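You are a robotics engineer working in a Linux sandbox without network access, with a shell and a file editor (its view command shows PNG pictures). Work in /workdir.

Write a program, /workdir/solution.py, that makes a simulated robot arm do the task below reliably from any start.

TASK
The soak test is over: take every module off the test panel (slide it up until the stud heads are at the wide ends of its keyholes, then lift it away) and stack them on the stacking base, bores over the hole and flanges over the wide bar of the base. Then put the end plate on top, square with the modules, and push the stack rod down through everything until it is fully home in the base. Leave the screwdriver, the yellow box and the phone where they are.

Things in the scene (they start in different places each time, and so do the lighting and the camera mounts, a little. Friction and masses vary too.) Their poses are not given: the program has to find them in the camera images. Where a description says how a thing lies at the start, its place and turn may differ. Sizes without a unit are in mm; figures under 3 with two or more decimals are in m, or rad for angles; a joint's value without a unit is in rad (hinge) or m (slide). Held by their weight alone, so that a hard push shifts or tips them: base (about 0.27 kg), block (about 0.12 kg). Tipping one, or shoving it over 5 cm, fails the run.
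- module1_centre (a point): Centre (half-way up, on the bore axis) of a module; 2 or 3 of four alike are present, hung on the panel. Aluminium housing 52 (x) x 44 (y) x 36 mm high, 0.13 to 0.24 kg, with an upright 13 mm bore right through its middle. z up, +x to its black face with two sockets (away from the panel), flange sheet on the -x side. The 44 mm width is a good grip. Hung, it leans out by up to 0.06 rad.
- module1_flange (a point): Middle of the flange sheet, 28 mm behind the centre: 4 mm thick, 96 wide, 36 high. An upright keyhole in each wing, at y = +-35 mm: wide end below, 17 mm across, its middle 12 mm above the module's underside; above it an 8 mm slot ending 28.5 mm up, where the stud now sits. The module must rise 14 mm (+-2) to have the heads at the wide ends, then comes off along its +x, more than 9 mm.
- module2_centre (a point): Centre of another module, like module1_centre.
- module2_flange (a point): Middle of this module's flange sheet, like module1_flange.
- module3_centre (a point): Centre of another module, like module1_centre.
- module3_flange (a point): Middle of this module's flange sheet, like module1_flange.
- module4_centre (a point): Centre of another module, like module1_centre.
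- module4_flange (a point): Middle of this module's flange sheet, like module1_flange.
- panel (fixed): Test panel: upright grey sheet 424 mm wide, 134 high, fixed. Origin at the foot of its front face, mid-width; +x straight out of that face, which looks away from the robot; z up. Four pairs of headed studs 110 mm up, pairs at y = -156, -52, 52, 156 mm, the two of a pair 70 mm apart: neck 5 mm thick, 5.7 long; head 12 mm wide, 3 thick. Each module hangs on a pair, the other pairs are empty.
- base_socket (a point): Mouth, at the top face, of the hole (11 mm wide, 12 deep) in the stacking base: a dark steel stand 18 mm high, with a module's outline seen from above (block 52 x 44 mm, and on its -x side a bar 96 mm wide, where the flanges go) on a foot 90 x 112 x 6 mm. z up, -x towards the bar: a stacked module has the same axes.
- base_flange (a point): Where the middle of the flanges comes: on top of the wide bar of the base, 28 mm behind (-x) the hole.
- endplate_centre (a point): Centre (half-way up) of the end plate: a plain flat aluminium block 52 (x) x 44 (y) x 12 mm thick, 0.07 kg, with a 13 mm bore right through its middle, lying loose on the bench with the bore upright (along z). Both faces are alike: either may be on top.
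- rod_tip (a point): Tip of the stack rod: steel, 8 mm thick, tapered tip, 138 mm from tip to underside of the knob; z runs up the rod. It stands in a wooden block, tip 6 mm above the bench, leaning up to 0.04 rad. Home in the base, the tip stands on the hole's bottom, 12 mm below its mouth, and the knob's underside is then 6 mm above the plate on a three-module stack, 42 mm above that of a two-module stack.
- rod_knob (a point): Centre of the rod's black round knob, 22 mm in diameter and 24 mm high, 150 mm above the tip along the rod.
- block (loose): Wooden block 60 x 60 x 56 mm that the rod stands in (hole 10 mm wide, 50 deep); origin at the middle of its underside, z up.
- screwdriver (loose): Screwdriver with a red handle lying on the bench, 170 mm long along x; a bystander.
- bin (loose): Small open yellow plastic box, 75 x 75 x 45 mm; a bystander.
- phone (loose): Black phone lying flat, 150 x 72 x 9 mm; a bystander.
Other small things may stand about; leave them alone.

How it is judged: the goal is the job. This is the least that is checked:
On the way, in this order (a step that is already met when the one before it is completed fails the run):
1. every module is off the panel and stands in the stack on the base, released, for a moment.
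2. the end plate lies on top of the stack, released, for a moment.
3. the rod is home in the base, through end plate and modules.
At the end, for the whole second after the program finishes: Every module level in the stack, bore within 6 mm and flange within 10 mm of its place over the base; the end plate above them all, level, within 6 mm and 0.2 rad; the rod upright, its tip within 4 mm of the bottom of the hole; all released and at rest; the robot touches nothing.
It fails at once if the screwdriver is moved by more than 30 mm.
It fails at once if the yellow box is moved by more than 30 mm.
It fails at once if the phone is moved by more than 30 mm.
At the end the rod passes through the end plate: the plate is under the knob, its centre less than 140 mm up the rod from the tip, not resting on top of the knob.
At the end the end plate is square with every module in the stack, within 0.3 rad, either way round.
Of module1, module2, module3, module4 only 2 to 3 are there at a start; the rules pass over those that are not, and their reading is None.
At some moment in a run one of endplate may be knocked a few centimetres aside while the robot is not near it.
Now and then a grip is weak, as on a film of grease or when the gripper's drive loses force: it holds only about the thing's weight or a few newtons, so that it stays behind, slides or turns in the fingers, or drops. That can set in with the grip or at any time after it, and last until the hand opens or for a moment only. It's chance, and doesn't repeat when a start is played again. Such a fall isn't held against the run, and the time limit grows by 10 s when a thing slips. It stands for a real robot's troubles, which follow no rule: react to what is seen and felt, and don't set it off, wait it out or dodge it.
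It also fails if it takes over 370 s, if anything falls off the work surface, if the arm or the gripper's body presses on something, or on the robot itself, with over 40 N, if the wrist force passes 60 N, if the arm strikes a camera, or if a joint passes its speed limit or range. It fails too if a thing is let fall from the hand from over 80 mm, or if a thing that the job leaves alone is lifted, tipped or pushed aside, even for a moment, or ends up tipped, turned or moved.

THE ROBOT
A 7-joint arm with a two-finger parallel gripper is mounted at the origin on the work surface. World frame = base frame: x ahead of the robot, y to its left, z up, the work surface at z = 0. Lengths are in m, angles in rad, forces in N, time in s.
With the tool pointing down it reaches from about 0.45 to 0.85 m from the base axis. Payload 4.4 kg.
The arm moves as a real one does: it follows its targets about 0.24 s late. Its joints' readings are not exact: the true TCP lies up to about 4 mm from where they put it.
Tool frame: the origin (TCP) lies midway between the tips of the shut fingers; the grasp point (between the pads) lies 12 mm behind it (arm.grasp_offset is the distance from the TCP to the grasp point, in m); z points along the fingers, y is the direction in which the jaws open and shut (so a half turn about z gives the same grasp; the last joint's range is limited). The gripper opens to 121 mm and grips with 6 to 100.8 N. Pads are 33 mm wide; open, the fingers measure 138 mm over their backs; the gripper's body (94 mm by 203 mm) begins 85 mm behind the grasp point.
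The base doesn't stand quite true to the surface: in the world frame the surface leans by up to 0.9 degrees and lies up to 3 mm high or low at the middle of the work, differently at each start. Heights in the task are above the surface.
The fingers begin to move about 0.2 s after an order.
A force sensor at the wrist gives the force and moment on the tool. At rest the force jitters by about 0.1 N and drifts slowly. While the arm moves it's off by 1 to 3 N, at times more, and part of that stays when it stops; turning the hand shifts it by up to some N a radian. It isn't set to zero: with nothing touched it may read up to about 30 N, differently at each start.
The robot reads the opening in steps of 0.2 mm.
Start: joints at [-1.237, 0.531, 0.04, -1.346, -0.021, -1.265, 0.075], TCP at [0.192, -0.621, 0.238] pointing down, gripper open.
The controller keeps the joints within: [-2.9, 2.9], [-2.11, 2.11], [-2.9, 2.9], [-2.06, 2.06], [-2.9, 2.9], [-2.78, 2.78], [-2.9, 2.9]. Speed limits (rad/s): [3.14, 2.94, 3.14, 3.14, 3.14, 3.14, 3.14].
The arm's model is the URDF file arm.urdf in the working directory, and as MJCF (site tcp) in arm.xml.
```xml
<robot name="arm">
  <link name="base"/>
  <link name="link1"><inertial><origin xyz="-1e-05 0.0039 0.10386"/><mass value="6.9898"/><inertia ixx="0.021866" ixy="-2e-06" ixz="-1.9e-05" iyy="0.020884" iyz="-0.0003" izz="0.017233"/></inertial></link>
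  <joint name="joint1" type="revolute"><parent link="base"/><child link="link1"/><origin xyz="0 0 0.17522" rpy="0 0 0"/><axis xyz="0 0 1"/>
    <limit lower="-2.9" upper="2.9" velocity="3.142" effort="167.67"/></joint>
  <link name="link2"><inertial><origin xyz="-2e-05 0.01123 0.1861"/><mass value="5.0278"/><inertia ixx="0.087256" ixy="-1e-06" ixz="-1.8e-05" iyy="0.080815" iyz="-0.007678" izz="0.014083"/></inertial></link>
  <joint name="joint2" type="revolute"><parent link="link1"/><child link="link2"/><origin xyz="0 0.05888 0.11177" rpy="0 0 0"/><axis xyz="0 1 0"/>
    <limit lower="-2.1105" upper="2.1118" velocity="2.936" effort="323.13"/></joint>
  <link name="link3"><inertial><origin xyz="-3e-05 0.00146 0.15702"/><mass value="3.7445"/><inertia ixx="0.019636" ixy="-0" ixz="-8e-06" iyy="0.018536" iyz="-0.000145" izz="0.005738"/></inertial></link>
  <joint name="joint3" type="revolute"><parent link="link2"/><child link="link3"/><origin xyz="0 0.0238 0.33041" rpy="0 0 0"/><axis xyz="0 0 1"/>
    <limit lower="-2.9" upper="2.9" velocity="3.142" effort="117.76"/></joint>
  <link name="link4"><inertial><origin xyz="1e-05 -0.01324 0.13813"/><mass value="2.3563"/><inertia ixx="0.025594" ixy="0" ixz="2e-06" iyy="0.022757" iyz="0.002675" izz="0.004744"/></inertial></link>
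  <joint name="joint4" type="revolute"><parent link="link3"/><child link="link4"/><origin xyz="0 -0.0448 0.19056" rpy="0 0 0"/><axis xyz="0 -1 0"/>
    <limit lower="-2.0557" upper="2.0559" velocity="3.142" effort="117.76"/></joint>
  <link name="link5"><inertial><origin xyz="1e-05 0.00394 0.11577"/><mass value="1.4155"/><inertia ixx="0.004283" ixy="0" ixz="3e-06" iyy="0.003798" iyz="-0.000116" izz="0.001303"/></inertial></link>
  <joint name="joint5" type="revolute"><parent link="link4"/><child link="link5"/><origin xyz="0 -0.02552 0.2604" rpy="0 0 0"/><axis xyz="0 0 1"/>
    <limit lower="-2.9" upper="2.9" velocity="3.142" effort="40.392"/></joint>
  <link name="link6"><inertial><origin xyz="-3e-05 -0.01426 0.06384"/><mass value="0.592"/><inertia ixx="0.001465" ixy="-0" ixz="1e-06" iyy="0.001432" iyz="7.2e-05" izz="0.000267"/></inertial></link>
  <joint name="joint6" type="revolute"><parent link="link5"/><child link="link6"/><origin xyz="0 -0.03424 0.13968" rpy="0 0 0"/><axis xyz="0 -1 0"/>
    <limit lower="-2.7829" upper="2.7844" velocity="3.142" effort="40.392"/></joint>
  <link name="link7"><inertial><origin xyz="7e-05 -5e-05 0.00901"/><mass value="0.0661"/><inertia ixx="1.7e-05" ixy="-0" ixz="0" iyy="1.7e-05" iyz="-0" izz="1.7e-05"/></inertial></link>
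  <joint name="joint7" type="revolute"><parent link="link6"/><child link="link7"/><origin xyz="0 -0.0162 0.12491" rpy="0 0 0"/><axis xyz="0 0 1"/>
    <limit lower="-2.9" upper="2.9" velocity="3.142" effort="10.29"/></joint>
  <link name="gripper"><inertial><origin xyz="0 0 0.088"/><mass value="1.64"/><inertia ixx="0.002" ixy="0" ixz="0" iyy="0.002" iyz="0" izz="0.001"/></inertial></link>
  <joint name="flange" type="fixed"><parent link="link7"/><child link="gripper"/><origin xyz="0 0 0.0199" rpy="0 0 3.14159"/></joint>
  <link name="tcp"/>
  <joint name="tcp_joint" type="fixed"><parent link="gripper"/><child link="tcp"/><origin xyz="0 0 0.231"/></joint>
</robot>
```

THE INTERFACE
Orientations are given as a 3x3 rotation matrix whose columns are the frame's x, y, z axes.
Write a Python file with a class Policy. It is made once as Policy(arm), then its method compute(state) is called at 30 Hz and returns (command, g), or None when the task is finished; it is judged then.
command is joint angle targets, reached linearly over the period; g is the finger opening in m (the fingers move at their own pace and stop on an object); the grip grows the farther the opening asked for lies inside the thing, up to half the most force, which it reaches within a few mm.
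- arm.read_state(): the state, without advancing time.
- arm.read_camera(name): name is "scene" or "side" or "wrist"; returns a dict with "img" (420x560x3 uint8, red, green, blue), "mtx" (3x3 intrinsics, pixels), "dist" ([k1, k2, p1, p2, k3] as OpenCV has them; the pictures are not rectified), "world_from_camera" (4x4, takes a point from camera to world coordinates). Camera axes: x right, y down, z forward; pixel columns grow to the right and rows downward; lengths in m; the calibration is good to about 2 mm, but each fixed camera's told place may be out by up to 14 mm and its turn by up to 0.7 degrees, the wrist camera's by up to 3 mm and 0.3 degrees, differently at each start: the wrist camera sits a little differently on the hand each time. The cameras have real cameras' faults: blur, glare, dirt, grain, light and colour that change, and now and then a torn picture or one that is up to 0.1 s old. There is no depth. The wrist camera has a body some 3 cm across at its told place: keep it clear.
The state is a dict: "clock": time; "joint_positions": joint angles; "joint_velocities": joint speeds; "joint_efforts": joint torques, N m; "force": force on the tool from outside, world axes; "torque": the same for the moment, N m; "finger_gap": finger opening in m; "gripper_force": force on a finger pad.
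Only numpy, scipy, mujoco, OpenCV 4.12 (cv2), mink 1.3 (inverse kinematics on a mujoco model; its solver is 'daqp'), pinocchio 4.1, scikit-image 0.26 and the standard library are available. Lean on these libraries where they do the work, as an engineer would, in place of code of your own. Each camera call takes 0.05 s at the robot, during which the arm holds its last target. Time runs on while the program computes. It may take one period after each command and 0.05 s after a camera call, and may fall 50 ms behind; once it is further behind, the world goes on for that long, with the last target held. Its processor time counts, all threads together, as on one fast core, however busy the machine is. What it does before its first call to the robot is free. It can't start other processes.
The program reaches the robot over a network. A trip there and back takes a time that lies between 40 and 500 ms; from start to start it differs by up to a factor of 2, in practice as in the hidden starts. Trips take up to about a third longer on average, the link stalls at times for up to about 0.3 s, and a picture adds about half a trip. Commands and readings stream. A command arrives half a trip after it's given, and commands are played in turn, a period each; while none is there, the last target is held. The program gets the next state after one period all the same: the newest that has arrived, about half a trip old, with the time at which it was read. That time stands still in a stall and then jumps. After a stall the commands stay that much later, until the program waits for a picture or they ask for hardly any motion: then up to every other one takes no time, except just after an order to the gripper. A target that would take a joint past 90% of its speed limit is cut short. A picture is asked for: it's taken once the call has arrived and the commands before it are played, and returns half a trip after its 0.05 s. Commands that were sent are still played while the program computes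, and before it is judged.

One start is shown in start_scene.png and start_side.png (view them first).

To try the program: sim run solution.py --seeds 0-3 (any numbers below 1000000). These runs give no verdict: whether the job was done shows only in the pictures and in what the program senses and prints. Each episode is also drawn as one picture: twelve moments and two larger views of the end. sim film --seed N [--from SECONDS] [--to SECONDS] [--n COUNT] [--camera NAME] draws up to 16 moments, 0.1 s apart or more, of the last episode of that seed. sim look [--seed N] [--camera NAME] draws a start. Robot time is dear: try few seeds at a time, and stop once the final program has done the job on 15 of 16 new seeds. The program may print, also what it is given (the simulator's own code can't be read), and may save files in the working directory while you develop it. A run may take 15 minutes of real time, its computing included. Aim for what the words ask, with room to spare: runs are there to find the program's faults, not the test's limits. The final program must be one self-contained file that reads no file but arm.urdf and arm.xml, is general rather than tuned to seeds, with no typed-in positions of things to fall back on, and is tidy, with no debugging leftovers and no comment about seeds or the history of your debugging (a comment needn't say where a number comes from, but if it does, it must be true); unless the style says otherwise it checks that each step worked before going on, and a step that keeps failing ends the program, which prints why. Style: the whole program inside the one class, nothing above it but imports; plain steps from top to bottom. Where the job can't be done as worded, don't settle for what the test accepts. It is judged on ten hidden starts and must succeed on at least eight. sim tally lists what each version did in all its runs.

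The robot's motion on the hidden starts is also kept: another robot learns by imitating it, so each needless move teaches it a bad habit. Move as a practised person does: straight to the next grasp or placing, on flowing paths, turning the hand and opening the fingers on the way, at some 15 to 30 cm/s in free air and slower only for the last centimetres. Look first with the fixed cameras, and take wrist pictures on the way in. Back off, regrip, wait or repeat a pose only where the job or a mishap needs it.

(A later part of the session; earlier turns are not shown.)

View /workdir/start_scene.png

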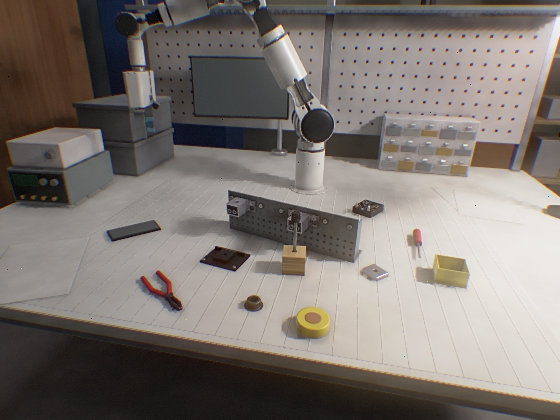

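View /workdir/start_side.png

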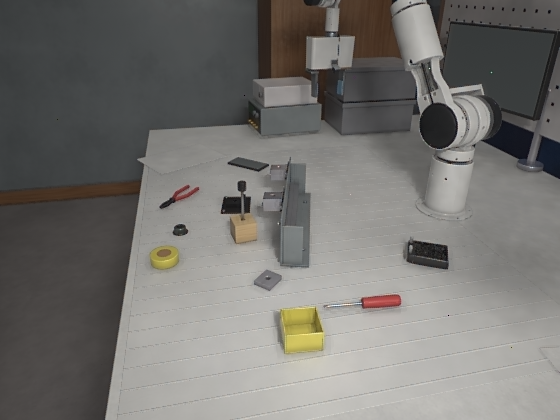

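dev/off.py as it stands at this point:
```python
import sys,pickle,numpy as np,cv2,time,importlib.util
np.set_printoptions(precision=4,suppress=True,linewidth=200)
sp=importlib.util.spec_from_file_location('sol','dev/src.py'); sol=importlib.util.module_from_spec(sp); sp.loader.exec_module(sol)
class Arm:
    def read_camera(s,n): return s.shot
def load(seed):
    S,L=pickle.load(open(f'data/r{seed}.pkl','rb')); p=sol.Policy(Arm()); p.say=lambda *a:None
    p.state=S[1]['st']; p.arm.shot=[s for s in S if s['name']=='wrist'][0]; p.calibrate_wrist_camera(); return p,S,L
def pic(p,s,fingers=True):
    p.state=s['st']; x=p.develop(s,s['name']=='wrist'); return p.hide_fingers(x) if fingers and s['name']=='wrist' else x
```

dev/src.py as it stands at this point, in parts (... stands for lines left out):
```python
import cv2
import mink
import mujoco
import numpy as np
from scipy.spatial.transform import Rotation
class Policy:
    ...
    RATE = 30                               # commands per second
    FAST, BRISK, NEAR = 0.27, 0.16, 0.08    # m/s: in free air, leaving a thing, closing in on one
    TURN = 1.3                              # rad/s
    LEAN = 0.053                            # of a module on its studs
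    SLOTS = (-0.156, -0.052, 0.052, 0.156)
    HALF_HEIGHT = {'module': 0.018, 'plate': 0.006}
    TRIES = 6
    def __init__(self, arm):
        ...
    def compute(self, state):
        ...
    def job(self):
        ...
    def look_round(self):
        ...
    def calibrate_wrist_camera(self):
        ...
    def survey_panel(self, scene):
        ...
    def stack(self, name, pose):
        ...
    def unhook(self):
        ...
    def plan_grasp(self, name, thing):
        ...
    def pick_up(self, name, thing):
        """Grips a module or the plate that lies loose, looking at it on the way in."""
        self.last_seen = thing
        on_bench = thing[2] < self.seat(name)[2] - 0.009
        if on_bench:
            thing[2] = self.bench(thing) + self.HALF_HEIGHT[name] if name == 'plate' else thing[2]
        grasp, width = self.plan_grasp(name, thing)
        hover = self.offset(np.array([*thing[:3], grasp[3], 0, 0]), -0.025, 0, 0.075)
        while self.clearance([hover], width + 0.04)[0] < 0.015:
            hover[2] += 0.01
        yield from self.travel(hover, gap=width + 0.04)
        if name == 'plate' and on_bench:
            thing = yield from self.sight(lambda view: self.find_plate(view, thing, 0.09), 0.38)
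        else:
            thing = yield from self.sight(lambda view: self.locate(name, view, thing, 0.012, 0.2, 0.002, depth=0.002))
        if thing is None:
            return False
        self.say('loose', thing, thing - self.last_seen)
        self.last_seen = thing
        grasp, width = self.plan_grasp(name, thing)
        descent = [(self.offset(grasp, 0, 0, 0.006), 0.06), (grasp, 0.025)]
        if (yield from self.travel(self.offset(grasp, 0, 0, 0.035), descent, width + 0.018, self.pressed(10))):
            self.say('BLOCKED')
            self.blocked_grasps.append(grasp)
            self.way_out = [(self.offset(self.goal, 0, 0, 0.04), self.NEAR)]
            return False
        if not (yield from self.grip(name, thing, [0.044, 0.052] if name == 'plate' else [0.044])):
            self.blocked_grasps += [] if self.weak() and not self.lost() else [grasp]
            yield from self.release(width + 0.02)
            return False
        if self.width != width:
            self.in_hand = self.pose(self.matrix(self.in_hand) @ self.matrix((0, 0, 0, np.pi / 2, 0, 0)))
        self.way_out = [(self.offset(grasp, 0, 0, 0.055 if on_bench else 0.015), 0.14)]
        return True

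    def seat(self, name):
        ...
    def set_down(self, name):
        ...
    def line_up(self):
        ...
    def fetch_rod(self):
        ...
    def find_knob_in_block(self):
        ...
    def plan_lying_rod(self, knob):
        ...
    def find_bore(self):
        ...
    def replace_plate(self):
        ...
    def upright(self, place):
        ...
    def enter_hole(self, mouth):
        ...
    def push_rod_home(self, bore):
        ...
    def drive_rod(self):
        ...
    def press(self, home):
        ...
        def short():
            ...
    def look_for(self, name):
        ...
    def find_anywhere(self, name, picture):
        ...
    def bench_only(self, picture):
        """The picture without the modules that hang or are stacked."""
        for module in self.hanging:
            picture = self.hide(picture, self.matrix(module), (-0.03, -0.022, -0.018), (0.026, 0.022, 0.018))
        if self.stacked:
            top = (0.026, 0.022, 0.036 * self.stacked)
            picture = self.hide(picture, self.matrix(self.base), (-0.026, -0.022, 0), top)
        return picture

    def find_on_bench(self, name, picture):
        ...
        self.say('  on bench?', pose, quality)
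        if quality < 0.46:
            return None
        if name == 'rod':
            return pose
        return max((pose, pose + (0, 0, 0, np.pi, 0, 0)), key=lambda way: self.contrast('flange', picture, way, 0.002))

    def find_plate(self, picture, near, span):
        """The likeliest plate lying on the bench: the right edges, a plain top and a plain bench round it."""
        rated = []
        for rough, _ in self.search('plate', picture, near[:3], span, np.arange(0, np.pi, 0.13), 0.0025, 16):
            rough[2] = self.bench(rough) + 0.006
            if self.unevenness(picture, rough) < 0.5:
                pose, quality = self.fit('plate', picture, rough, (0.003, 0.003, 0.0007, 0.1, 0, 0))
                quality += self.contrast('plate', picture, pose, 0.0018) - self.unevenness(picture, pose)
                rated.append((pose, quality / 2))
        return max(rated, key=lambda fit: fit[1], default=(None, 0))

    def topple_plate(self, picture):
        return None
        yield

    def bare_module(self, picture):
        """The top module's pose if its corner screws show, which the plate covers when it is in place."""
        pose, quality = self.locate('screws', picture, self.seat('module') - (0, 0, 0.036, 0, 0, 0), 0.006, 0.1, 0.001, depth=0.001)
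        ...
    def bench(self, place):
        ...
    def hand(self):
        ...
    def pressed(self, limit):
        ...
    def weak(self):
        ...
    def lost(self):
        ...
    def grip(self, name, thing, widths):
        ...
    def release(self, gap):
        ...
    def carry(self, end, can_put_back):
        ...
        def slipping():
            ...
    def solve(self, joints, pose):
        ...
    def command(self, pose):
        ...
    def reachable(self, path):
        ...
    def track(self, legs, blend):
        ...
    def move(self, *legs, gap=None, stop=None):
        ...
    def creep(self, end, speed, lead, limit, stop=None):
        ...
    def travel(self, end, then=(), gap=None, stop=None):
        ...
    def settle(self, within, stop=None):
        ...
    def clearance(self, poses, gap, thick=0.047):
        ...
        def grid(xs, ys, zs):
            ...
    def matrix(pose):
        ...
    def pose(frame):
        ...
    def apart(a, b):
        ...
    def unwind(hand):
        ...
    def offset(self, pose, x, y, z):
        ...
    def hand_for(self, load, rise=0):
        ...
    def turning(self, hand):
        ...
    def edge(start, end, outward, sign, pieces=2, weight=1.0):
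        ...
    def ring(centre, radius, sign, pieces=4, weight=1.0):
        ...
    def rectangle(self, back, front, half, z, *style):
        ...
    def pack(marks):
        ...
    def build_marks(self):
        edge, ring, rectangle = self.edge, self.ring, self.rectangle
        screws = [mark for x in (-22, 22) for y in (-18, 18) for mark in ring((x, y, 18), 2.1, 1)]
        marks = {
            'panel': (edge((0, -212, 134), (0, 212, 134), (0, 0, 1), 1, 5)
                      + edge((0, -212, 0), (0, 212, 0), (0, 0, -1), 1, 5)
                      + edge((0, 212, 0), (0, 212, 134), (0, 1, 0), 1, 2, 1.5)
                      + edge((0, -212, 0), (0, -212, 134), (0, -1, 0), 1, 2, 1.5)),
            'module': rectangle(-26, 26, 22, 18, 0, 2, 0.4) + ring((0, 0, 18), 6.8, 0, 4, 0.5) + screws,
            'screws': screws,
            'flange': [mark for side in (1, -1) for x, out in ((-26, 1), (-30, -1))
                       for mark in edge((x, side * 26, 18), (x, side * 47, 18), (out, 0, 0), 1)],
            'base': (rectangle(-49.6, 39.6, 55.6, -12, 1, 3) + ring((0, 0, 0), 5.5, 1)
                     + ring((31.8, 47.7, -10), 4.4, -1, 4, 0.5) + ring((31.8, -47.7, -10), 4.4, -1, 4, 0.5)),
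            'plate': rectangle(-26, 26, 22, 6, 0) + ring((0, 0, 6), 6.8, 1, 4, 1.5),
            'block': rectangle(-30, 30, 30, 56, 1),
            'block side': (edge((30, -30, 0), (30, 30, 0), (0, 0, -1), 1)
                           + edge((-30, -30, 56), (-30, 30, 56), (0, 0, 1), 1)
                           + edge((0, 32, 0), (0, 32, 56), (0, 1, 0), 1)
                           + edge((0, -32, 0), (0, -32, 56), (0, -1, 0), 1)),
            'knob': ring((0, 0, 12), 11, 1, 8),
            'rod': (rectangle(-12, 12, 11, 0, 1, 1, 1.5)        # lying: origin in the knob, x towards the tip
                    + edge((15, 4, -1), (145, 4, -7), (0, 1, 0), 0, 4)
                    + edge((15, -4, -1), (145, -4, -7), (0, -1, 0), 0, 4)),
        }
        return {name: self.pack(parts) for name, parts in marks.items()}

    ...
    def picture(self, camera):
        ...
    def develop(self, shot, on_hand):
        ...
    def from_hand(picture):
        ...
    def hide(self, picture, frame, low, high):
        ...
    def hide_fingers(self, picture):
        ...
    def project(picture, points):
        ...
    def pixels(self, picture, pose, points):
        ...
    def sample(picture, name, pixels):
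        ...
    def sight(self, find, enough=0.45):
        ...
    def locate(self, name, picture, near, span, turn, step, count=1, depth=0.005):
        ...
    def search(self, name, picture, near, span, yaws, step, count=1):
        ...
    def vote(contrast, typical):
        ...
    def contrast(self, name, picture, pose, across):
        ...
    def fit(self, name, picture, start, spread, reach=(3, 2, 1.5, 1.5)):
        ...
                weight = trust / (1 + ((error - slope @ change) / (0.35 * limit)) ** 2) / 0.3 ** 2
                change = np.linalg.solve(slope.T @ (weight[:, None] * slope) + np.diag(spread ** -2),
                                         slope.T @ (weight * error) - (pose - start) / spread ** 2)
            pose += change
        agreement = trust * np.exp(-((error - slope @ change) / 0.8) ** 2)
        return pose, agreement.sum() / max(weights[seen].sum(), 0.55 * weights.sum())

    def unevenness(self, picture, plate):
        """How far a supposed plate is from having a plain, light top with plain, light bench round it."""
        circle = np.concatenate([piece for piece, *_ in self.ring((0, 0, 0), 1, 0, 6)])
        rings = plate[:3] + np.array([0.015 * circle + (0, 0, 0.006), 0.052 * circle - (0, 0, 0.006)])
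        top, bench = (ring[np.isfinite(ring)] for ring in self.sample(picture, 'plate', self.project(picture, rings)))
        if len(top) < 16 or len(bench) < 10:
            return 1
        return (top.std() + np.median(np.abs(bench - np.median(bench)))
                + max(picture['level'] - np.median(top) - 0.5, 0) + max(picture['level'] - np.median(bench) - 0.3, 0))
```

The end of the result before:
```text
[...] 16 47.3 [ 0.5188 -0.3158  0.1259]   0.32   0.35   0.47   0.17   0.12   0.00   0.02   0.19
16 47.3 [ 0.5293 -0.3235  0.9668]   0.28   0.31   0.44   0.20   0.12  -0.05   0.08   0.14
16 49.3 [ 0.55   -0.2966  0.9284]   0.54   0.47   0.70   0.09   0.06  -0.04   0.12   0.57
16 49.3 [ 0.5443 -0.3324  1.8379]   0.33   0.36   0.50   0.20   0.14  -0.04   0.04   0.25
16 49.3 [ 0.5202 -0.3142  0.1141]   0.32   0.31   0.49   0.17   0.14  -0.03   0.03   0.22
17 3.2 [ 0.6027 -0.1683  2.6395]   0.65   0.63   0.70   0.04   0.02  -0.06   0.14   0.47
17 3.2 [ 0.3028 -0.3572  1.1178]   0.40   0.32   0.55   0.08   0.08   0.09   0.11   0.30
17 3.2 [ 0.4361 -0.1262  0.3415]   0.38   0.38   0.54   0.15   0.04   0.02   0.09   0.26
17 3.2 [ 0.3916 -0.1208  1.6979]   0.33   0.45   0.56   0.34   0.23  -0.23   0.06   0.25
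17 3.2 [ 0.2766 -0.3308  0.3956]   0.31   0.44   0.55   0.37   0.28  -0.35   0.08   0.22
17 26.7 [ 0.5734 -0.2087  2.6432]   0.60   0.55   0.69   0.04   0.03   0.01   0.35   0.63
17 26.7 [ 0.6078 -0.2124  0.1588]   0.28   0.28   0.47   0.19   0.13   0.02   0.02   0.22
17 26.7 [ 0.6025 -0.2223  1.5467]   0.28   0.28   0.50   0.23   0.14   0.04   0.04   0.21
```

```bash
cd /workdir && python - <<'E'
s=open('dev/src.py').read()
def rep(a,b):
    global s
    assert s.count(a)==1,(s.count(a),a); s=s.replace(a,b)
def between(a,b,new):
    global s
    i=s.index(a); j=s.index(b,i) if b else len(s); s=s[:i]+new+s[j:]
between("    def unevenness(",None,'''    def unevenness(self, picture, plate, back=0.021, side=0.017):
        """How far a supposed plate is from having a plain, light top with plain, light bench round it."""
        top = np.array([(x, y, 0.006) for x in np.linspace(-back, back, 7) for y in np.linspace(-side, side, 7)
                        if np.hypot(x, y) > 0.01])
        bench = np.concatenate([1000 * piece for piece, *_ in self.ring((0, 0, -0.006), 0.052, 0, 6)]) / 1000
        top, bench = (self.sample(picture, 'plate', self.pixels(picture, plate, points)) for points in (top, bench))
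        top, bench = top[np.isfinite(top)], bench[np.isfinite(bench)]
        if len(top) < 24 or len(bench) < 8:
            return 1
        darkness = picture['level'] - np.array([np.median(top) + 0.5, np.median(bench) + 0.3])
        return 1.3 * top.std() + np.median(np.abs(bench - np.median(bench))) + np.maximum(darkness, 0).sum()
''')
rep("np.concatenate([1000 * piece for piece, *_ in self.ring((0, 0, -0.006), 0.052, 0, 6)]) / 1000","np.concatenate([piece for piece, *_ in self.ring((0, 0, -0.006), 0.052, 0, 6)])")
rep("plate, back=0.021, side=0.017)","plate)")
rep("np.linspace(-back, back, 7) for y in np.linspace(-side, side, 7)","np.linspace(-0.021, 0.021, 7) for y in np.linspace(-0.017, 0.017, 7)")
between("    def find_plate(","    def topple_plate",'''    def find_plate(self, picture, near, span):
        """The likeliest plate lying on the bench: the right edges, a plain top and a plain bench round it."""
        best = (near, 0)
        for step, span, count in ((0.0025, span, 16), (0.001, 0.003, 3)):
            for rough, _ in self.search('plate', picture, best[0][:3], span, np.arange(0, np.pi, 50 * step), step, count):
                rough[2] = self.bench(rough) + 0.006
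                if self.unevenness(picture, rough) < 0.6:
                    pose, quality = self.fit('plate', picture, rough, (0.003, 0.003, 0.0007, 0.1, 0, 0))
                    quality += self.contrast('plate', picture, pose, 0.0018) - self.unevenness(picture, pose)
                    best = max(best, (pose, quality / 2), key=lambda fit: fit[1])
        return best

''')
rep('''        """The picture without the modules that hang or are stacked."""
''','''        """The picture without the block and the modules that hang or are stacked."""
        if self.knob is not None:
            picture = self.hide(picture, self.matrix(self.block), (-0.03, -0.03, 0), (0.03, 0.03, 0.056))
''')
rep("lambda view: self.find_plate(view, thing, 0.09), 0.38)","lambda view: self.find_plate(self.bench_only(view), thing, 0.09), 0.38)")
rep("""            'block': rectangle""","""            'plate on end': upright_plate(22, 52),
            'plate on side': upright_plate(26, 44),
            'block': rectangle""")
rep("""        marks = {
            'panel'""","""
        def upright_plate(half, height):        # origin in the middle of the top, x through the faces
            return [mark for side in (1, -1) for mark in
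                    edge((6 * side, -half, 0), (6 * side, half, 0), (side, 0, 0), 0, 2)
                    + edge((-6, half * side, 0), (6, half * side, 0), (0, side, 0), 0, 1, 1.5)
                    + edge((6 * side, -half, -height), (6 * side, half, -height), (side, 0, 0), 0, 1, 0.7)]

        marks = {
            'panel'""")
open('dev/src.py','w').write(s)
E
cat > dev/t9.py <<'E'
from off import *
for seed in (10,11,13,15,16):
    p,S,L=load(seed)
    fits=[f for s in S for f in s['fits']]
    b=[f for f in fits if f[0]=='base' and f[2]>.5][1]; p.base=b[1].copy(); p.bench_points=[f[1][:3]-(0,0,.101) for f in fits if f[0]=='module' and f[2]>.68 and abs(f[1][4]-.053)<.001]
    p.block=max((f for f in fits if f[0]=='block'),key=lambda f:f[2])[1]; p.knob=1; p.stacked=2 if seed in(11,15) else 3
    for s in S[4:]:
        if s['name']!='wrist' or not any(f[0]=='plate' and f[1][2]<.02 and f[1][0]>.2 for f in s['fits']): continue
        x=p.bench_only(pic(p,s)); m=x['camera'][:2,3]; t=time.time()
        pose,q=p.find_plate(x,(*m,p.bench(m)+.006),(.22,.33)); out=f"{seed} {s['st']['clock']:.1f} flat {np.array(pose)[[0,1,-3]]} {q:.2f} |"
        x=p.hide(x,p.matrix(p.base),(-.05,-.056,-.018),(.04,.056,-.012)); R=[]
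        for name,h in (('plate on end',.052),('plate on side',.044)):
            for rough,_ in p.search(name,x,(*p.base[:2],p.bench(p.base)+h),.2,np.arange(0,np.pi,.1),.002,8):
                pose,q=p.fit(name,x,rough,(.003,.003,.001,.1,0,0)); c=p.contrast(name,x,pose,.0018)
                g=np.array([(a,b,0) for a in (-3,0,3) for b in np.linspace(-18,18,7)])/1000
                t_=p.sample(x,'plate',p.pixels(x,pose,g))
                R.append((np.nan_to_num((q+c-t_.std()-max(x['level']-t_.mean()-.3,0))/2),name[9:],pose[[0,1,3]],q,c,t_.std(),t_.mean()-x['level']))
        R.sort(key=lambda r:-r[0]); print(out,*[f"{r[0]:.2f} {r[1]} {r[2]} {np.round(r[3:],2)} |" for r in R[:2]])
E
python dev/t9.py 2>&1 | grep -v Warn
```

```text
10 39.2 flat [ 0.5232 -0.157   2.694 ] 0.54 | 0.38 end [0.5586 0.0565 3.0384] [0.39 0.42 0.04 0.11] | 0.35 side [0.5264 0.0194 2.6973] [0.3  0.4  0.01 0.16] |
10 66.7 flat [0.6306 0.2518 0.1809] 0.34 | 0.50 end [0.6383 0.2149 1.7036] [ 0.54  0.69  0.06 -0.48] | 0.44 side [0.6346 0.2156 1.7349] [ 0.48  0.66  0.09 -0.48] |
10 68.8 flat [0.6299 0.2258 0.7999] 0.23 | 0.43 end [ 0.4627 -0.0549  3.1994] [ 0.39  0.53  0.05 -0.18] | 0.43 end [ 0.4656 -0.0982  3.1969] [ 0.38  0.53  0.05 -0.2 ] |
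10 71.0 flat [0.631  0.2525 0.1684] 0.38 | 0.44 end [0.4584 0.0952 0.0588] [ 0.4   0.51  0.03 -0.06] | 0.44 end [0.4643 0.009  0.057 ] [ 0.41  0.52  0.05 -0.18] |
10 73.1 flat [0.6289 0.2518 0.1394] 0.52 | 0.50 side [0.6358 0.2231 1.7576] [ 0.43  0.68  0.12 -0.09] | 0.47 end [0.6408 0.2193 1.7418] [ 0.44  0.65  0.15 -0.06] |
10 76.1 flat [0.6351 0.253  0.1594] 0.37 | 0.38 side [0.6359 0.2257 1.6252] [ 0.41  0.66  0.1  -0.5 ] | 0.37 side [0.6561 0.2474 3.1024] [ 0.33  0.55  0.15 -0.28] |
11 24.1 flat [0.6089 0.1685 1.648 ] 0.48 | 0.34 side [0.6078 0.0596 0.8683] [ 0.33  0.5   0.05 -0.4 ] | 0.28 end [0.6061 0.0695 1.418 ] [ 0.29  0.49  0.11 -0.4 ] |
11 24.1 flat [0.6088 0.1685 1.6516] 0.49 | 0.36 side [0.6077 0.0596 0.8577] [ 0.33  0.52  0.05 -0.38] | 0.26 side [0.5759 0.0372 2.8403] [ 0.32  0.48  0.06 -0.53] |
11 47.3 flat [ 0.8056 -0.0384  2.1268] 0.25 | 0.45 end [0.8389 0.0801 1.2941] [0.39 0.6  0.08 0.  ] | 0.35 side [0.8387 0.0851 1.0216] [0.27 0.53 0.1  0.  ] |
11 55.3 flat [0.5908 0.0496 1.889 ] 0.31 | 0.44 end [0.8371 0.0831 1.1239] [0.39 0.59 0.09 0.01] | 0.44 side [0.6142 0.0362 0.3765] [ 0.47  0.62  0.06 -0.44] |
13 40.1 flat [ 0.5805 -0.333   1.6471] 0.64 | 0.00 end [ 0.4652  0.0031 -0.    ] [ 0.  0. nan nan] | 0.00 end [ 0.4652  0.0251 -0.    ] [ 0.  0. nan nan] |
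13 65.0 flat [0.6982 0.0471 0.8925] 0.64 | 0.50 side [0.6885 0.0691 2.4709] [ 0.42  0.58  0.01 -0.17] | 0.35 side [0.819  0.1172 3.1184] [ 0.4   0.56  0.12 -0.42] |
13 67.0 flat [0.6942 0.0474 0.8921] 0.63 | 0.47 end [0.8304 0.1044 0.4898] [ 0.33  0.65  0.04 -0.1 ] | 0.44 side [0.4736 0.1432 1.4663] [ 0.45  0.58  0.1  -0.35] |
15 29.2 flat [ 0.5981 -0.1729  2.9083] 0.56 | 0.35 end [ 0.7102 -0.0543  0.5956] [ 0.42  0.59  0.2  -0.41] | 0.31 side [ 0.7147 -0.0483  1.7234] [ 0.39  0.54  0.25 -0.36] |
15 49.1 flat [ 0.8268 -0.0235  2.4875] 0.28 | 0.36 end [0.8138 0.1046 3.1048] [ 0.44  0.62  0.11 -0.52] | 0.30 side [0.8231 0.0947 0.6373] [ 0.34  0.67  0.09 -0.61] |
15 56.8 flat [0.5783 0.0867 1.609 ] 0.26 | 0.48 end [0.575  0.0876 3.1645] [ 0.39  0.6   0.02 -0.  ] | 0.39 side [0.5601 0.07   0.0563] [ 0.36  0.58  0.08 -0.37] |
15 58.7 flat [0.5654 0.0642 3.1485] 0.25 | 0.53 end [0.5725 0.0887 0.0852] [0.44 0.62 0.01 0.  ] | 0.46 side [0.5727 0.0832 0.0566] [ 0.41  0.62  0.1  -0.04] |
15 61.0 flat [0.6408 0.4679 0.913 ] 0.31 | 0.40 side [0.6177 0.0395 1.4096] [ 0.4   0.47  0.08 -0.25] | 0.36 end [0.5651 0.0937 0.0789] [ 0.36  0.6   0.04 -0.49] |
15 63.0 flat [0.8493 0.0794 2.7327] 0.21 | 0.42 end [0.8243 0.0985 0.8972] [ 0.47  0.69  0.08 -0.54] | 0.35 side [0.8393 0.1371 2.2991] [ 0.22  0.5   0.03 -0.12] |
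15 65.5 flat [ 0.7727 -0.274   0.3027] 0.31 | 0.43 end [0.8437 0.08   1.2608] [0.35 0.58 0.08 0.02] | 0.41 side [0.8469 0.0848 1.2557] [0.28 0.57 0.03 0.04] |
15 75.0 flat [ 0.8229 -0.0199  0.0061] 0.27 | 0.49 end [0.5746 0.0873 3.1624] [0.39 0.63 0.03 0.02] | 0.46 side [0.5727 0.0811 0.0849] [ 0.45  0.63  0.17 -0.04] |
15 77.5 flat [ 0.8183 -0.0196  1.9243] 0.31 | 0.38 end [0.8381 0.0716 0.702 ] [ 0.41  0.66  0.08 -0.53] | 0.35 side [0.8436 0.074  0.9807] [ 0.36  0.69  0.11 -0.54] |
15 82.8 flat [ 0.8077 -0.2398  1.3536] 0.28 | 0.46 side [0.8456 0.0734 1.4382] [ 0.48  0.66  0.06 -0.46] | 0.45 side [0.832  0.0813 0.6584] [ 0.46  0.63  0.05 -0.44] |
15 85.0 flat [ 0.8216 -0.0176  0.8907] 0.31 | 0.41 side [0.8418 0.0742 1.0371] [ 0.47  0.7   0.1  -0.54] | 0.36 end [0.8393 0.0727 0.9023] [ 0.36  0.7   0.09 -0.54] |
15 95.9 flat [0.853  0.1089 1.6644] 0.26 | 0.40 side [0.8262 0.0885 0.5844] [ 0.45  0.65  0.08 -0.52] | 0.38 side [0.8345 0.0822 1.2107] [ 0.42  0.66  0.08 -0.54] |
15 98.0 flat [0.631  0.1356 1.6863] 0.23 | 0.54 end [0.5725 0.0888 0.0776] [0.47 0.63 0.01 0.  ] | 0.45 side [0.5727 0.083  0.0649] [ 0.4   0.6   0.1  -0.04] |
15 100.2 flat [0.565  0.0718 1.7505] 0.25 | 0.38 side [0.6176 0.0385 1.5135] [ 0.34  0.47  0.06 -0.23] | 0.37 side [0.5649 0.0931 3.2082] [ 0.42  0.57  0.04 -0.5 ] |
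15 102.3 flat [0.8484 0.0797 2.7039] 0.22 | 0.39 end [0.8251 0.0978 0.9283] [ 0.42  0.68  0.08 -0.54] | 0.39 end [0.8156 0.1229 2.9587] [ 0.45  0.62  0.11 -0.48] |
15 104.8 flat [ 0.7703 -0.2781  0.1445] 0.31 | 0.44 end [0.844  0.0798 1.2764] [0.38 0.58 0.08 0.01] | 0.41 side [0.847  0.0846 1.2642] [0.28 0.58 0.03 0.04] |
15 107.1 flat [ 0.8199 -0.0153  1.4522] 0.28 | 0.37 side [0.8407 0.0754 0.9506] [ 0.39  0.7   0.11 -0.54] | 0.36 end [0.8382 0.0742 0.9047] [ 0.36  0.69  0.1  -0.53] |
16 42.4 flat [ 0.5496 -0.2973  0.9511] 0.48 | 0.22 end [ 0.4822 -0.1612  0.5739] [ 0.35  0.49  0.02 -0.67] | 0.22 end [ 0.5034 -0.1728  1.5759] [ 0.34  0.6   0.15 -0.64] |
16 47.3 flat [ 0.5491 -0.2985  0.9366] 0.55 | 0.37 end [ 0.4838 -0.1451  0.7031] [ 0.35  0.52  0.05 -0.39] | 0.36 end [ 0.4853 -0.0291  0.2441] [ 0.45  0.57  0.23 -0.38] |
16 49.3 flat [ 0.55   -0.2966  0.928 ] 0.53 | 0.17 side [ 0.6062 -0.1794  2.8178] [0.11 0.25 0.03 0.09] | 0.15 end [ 0.6031 -0.1801  2.615 ] [0.09 0.23 0.02 0.05] |
```

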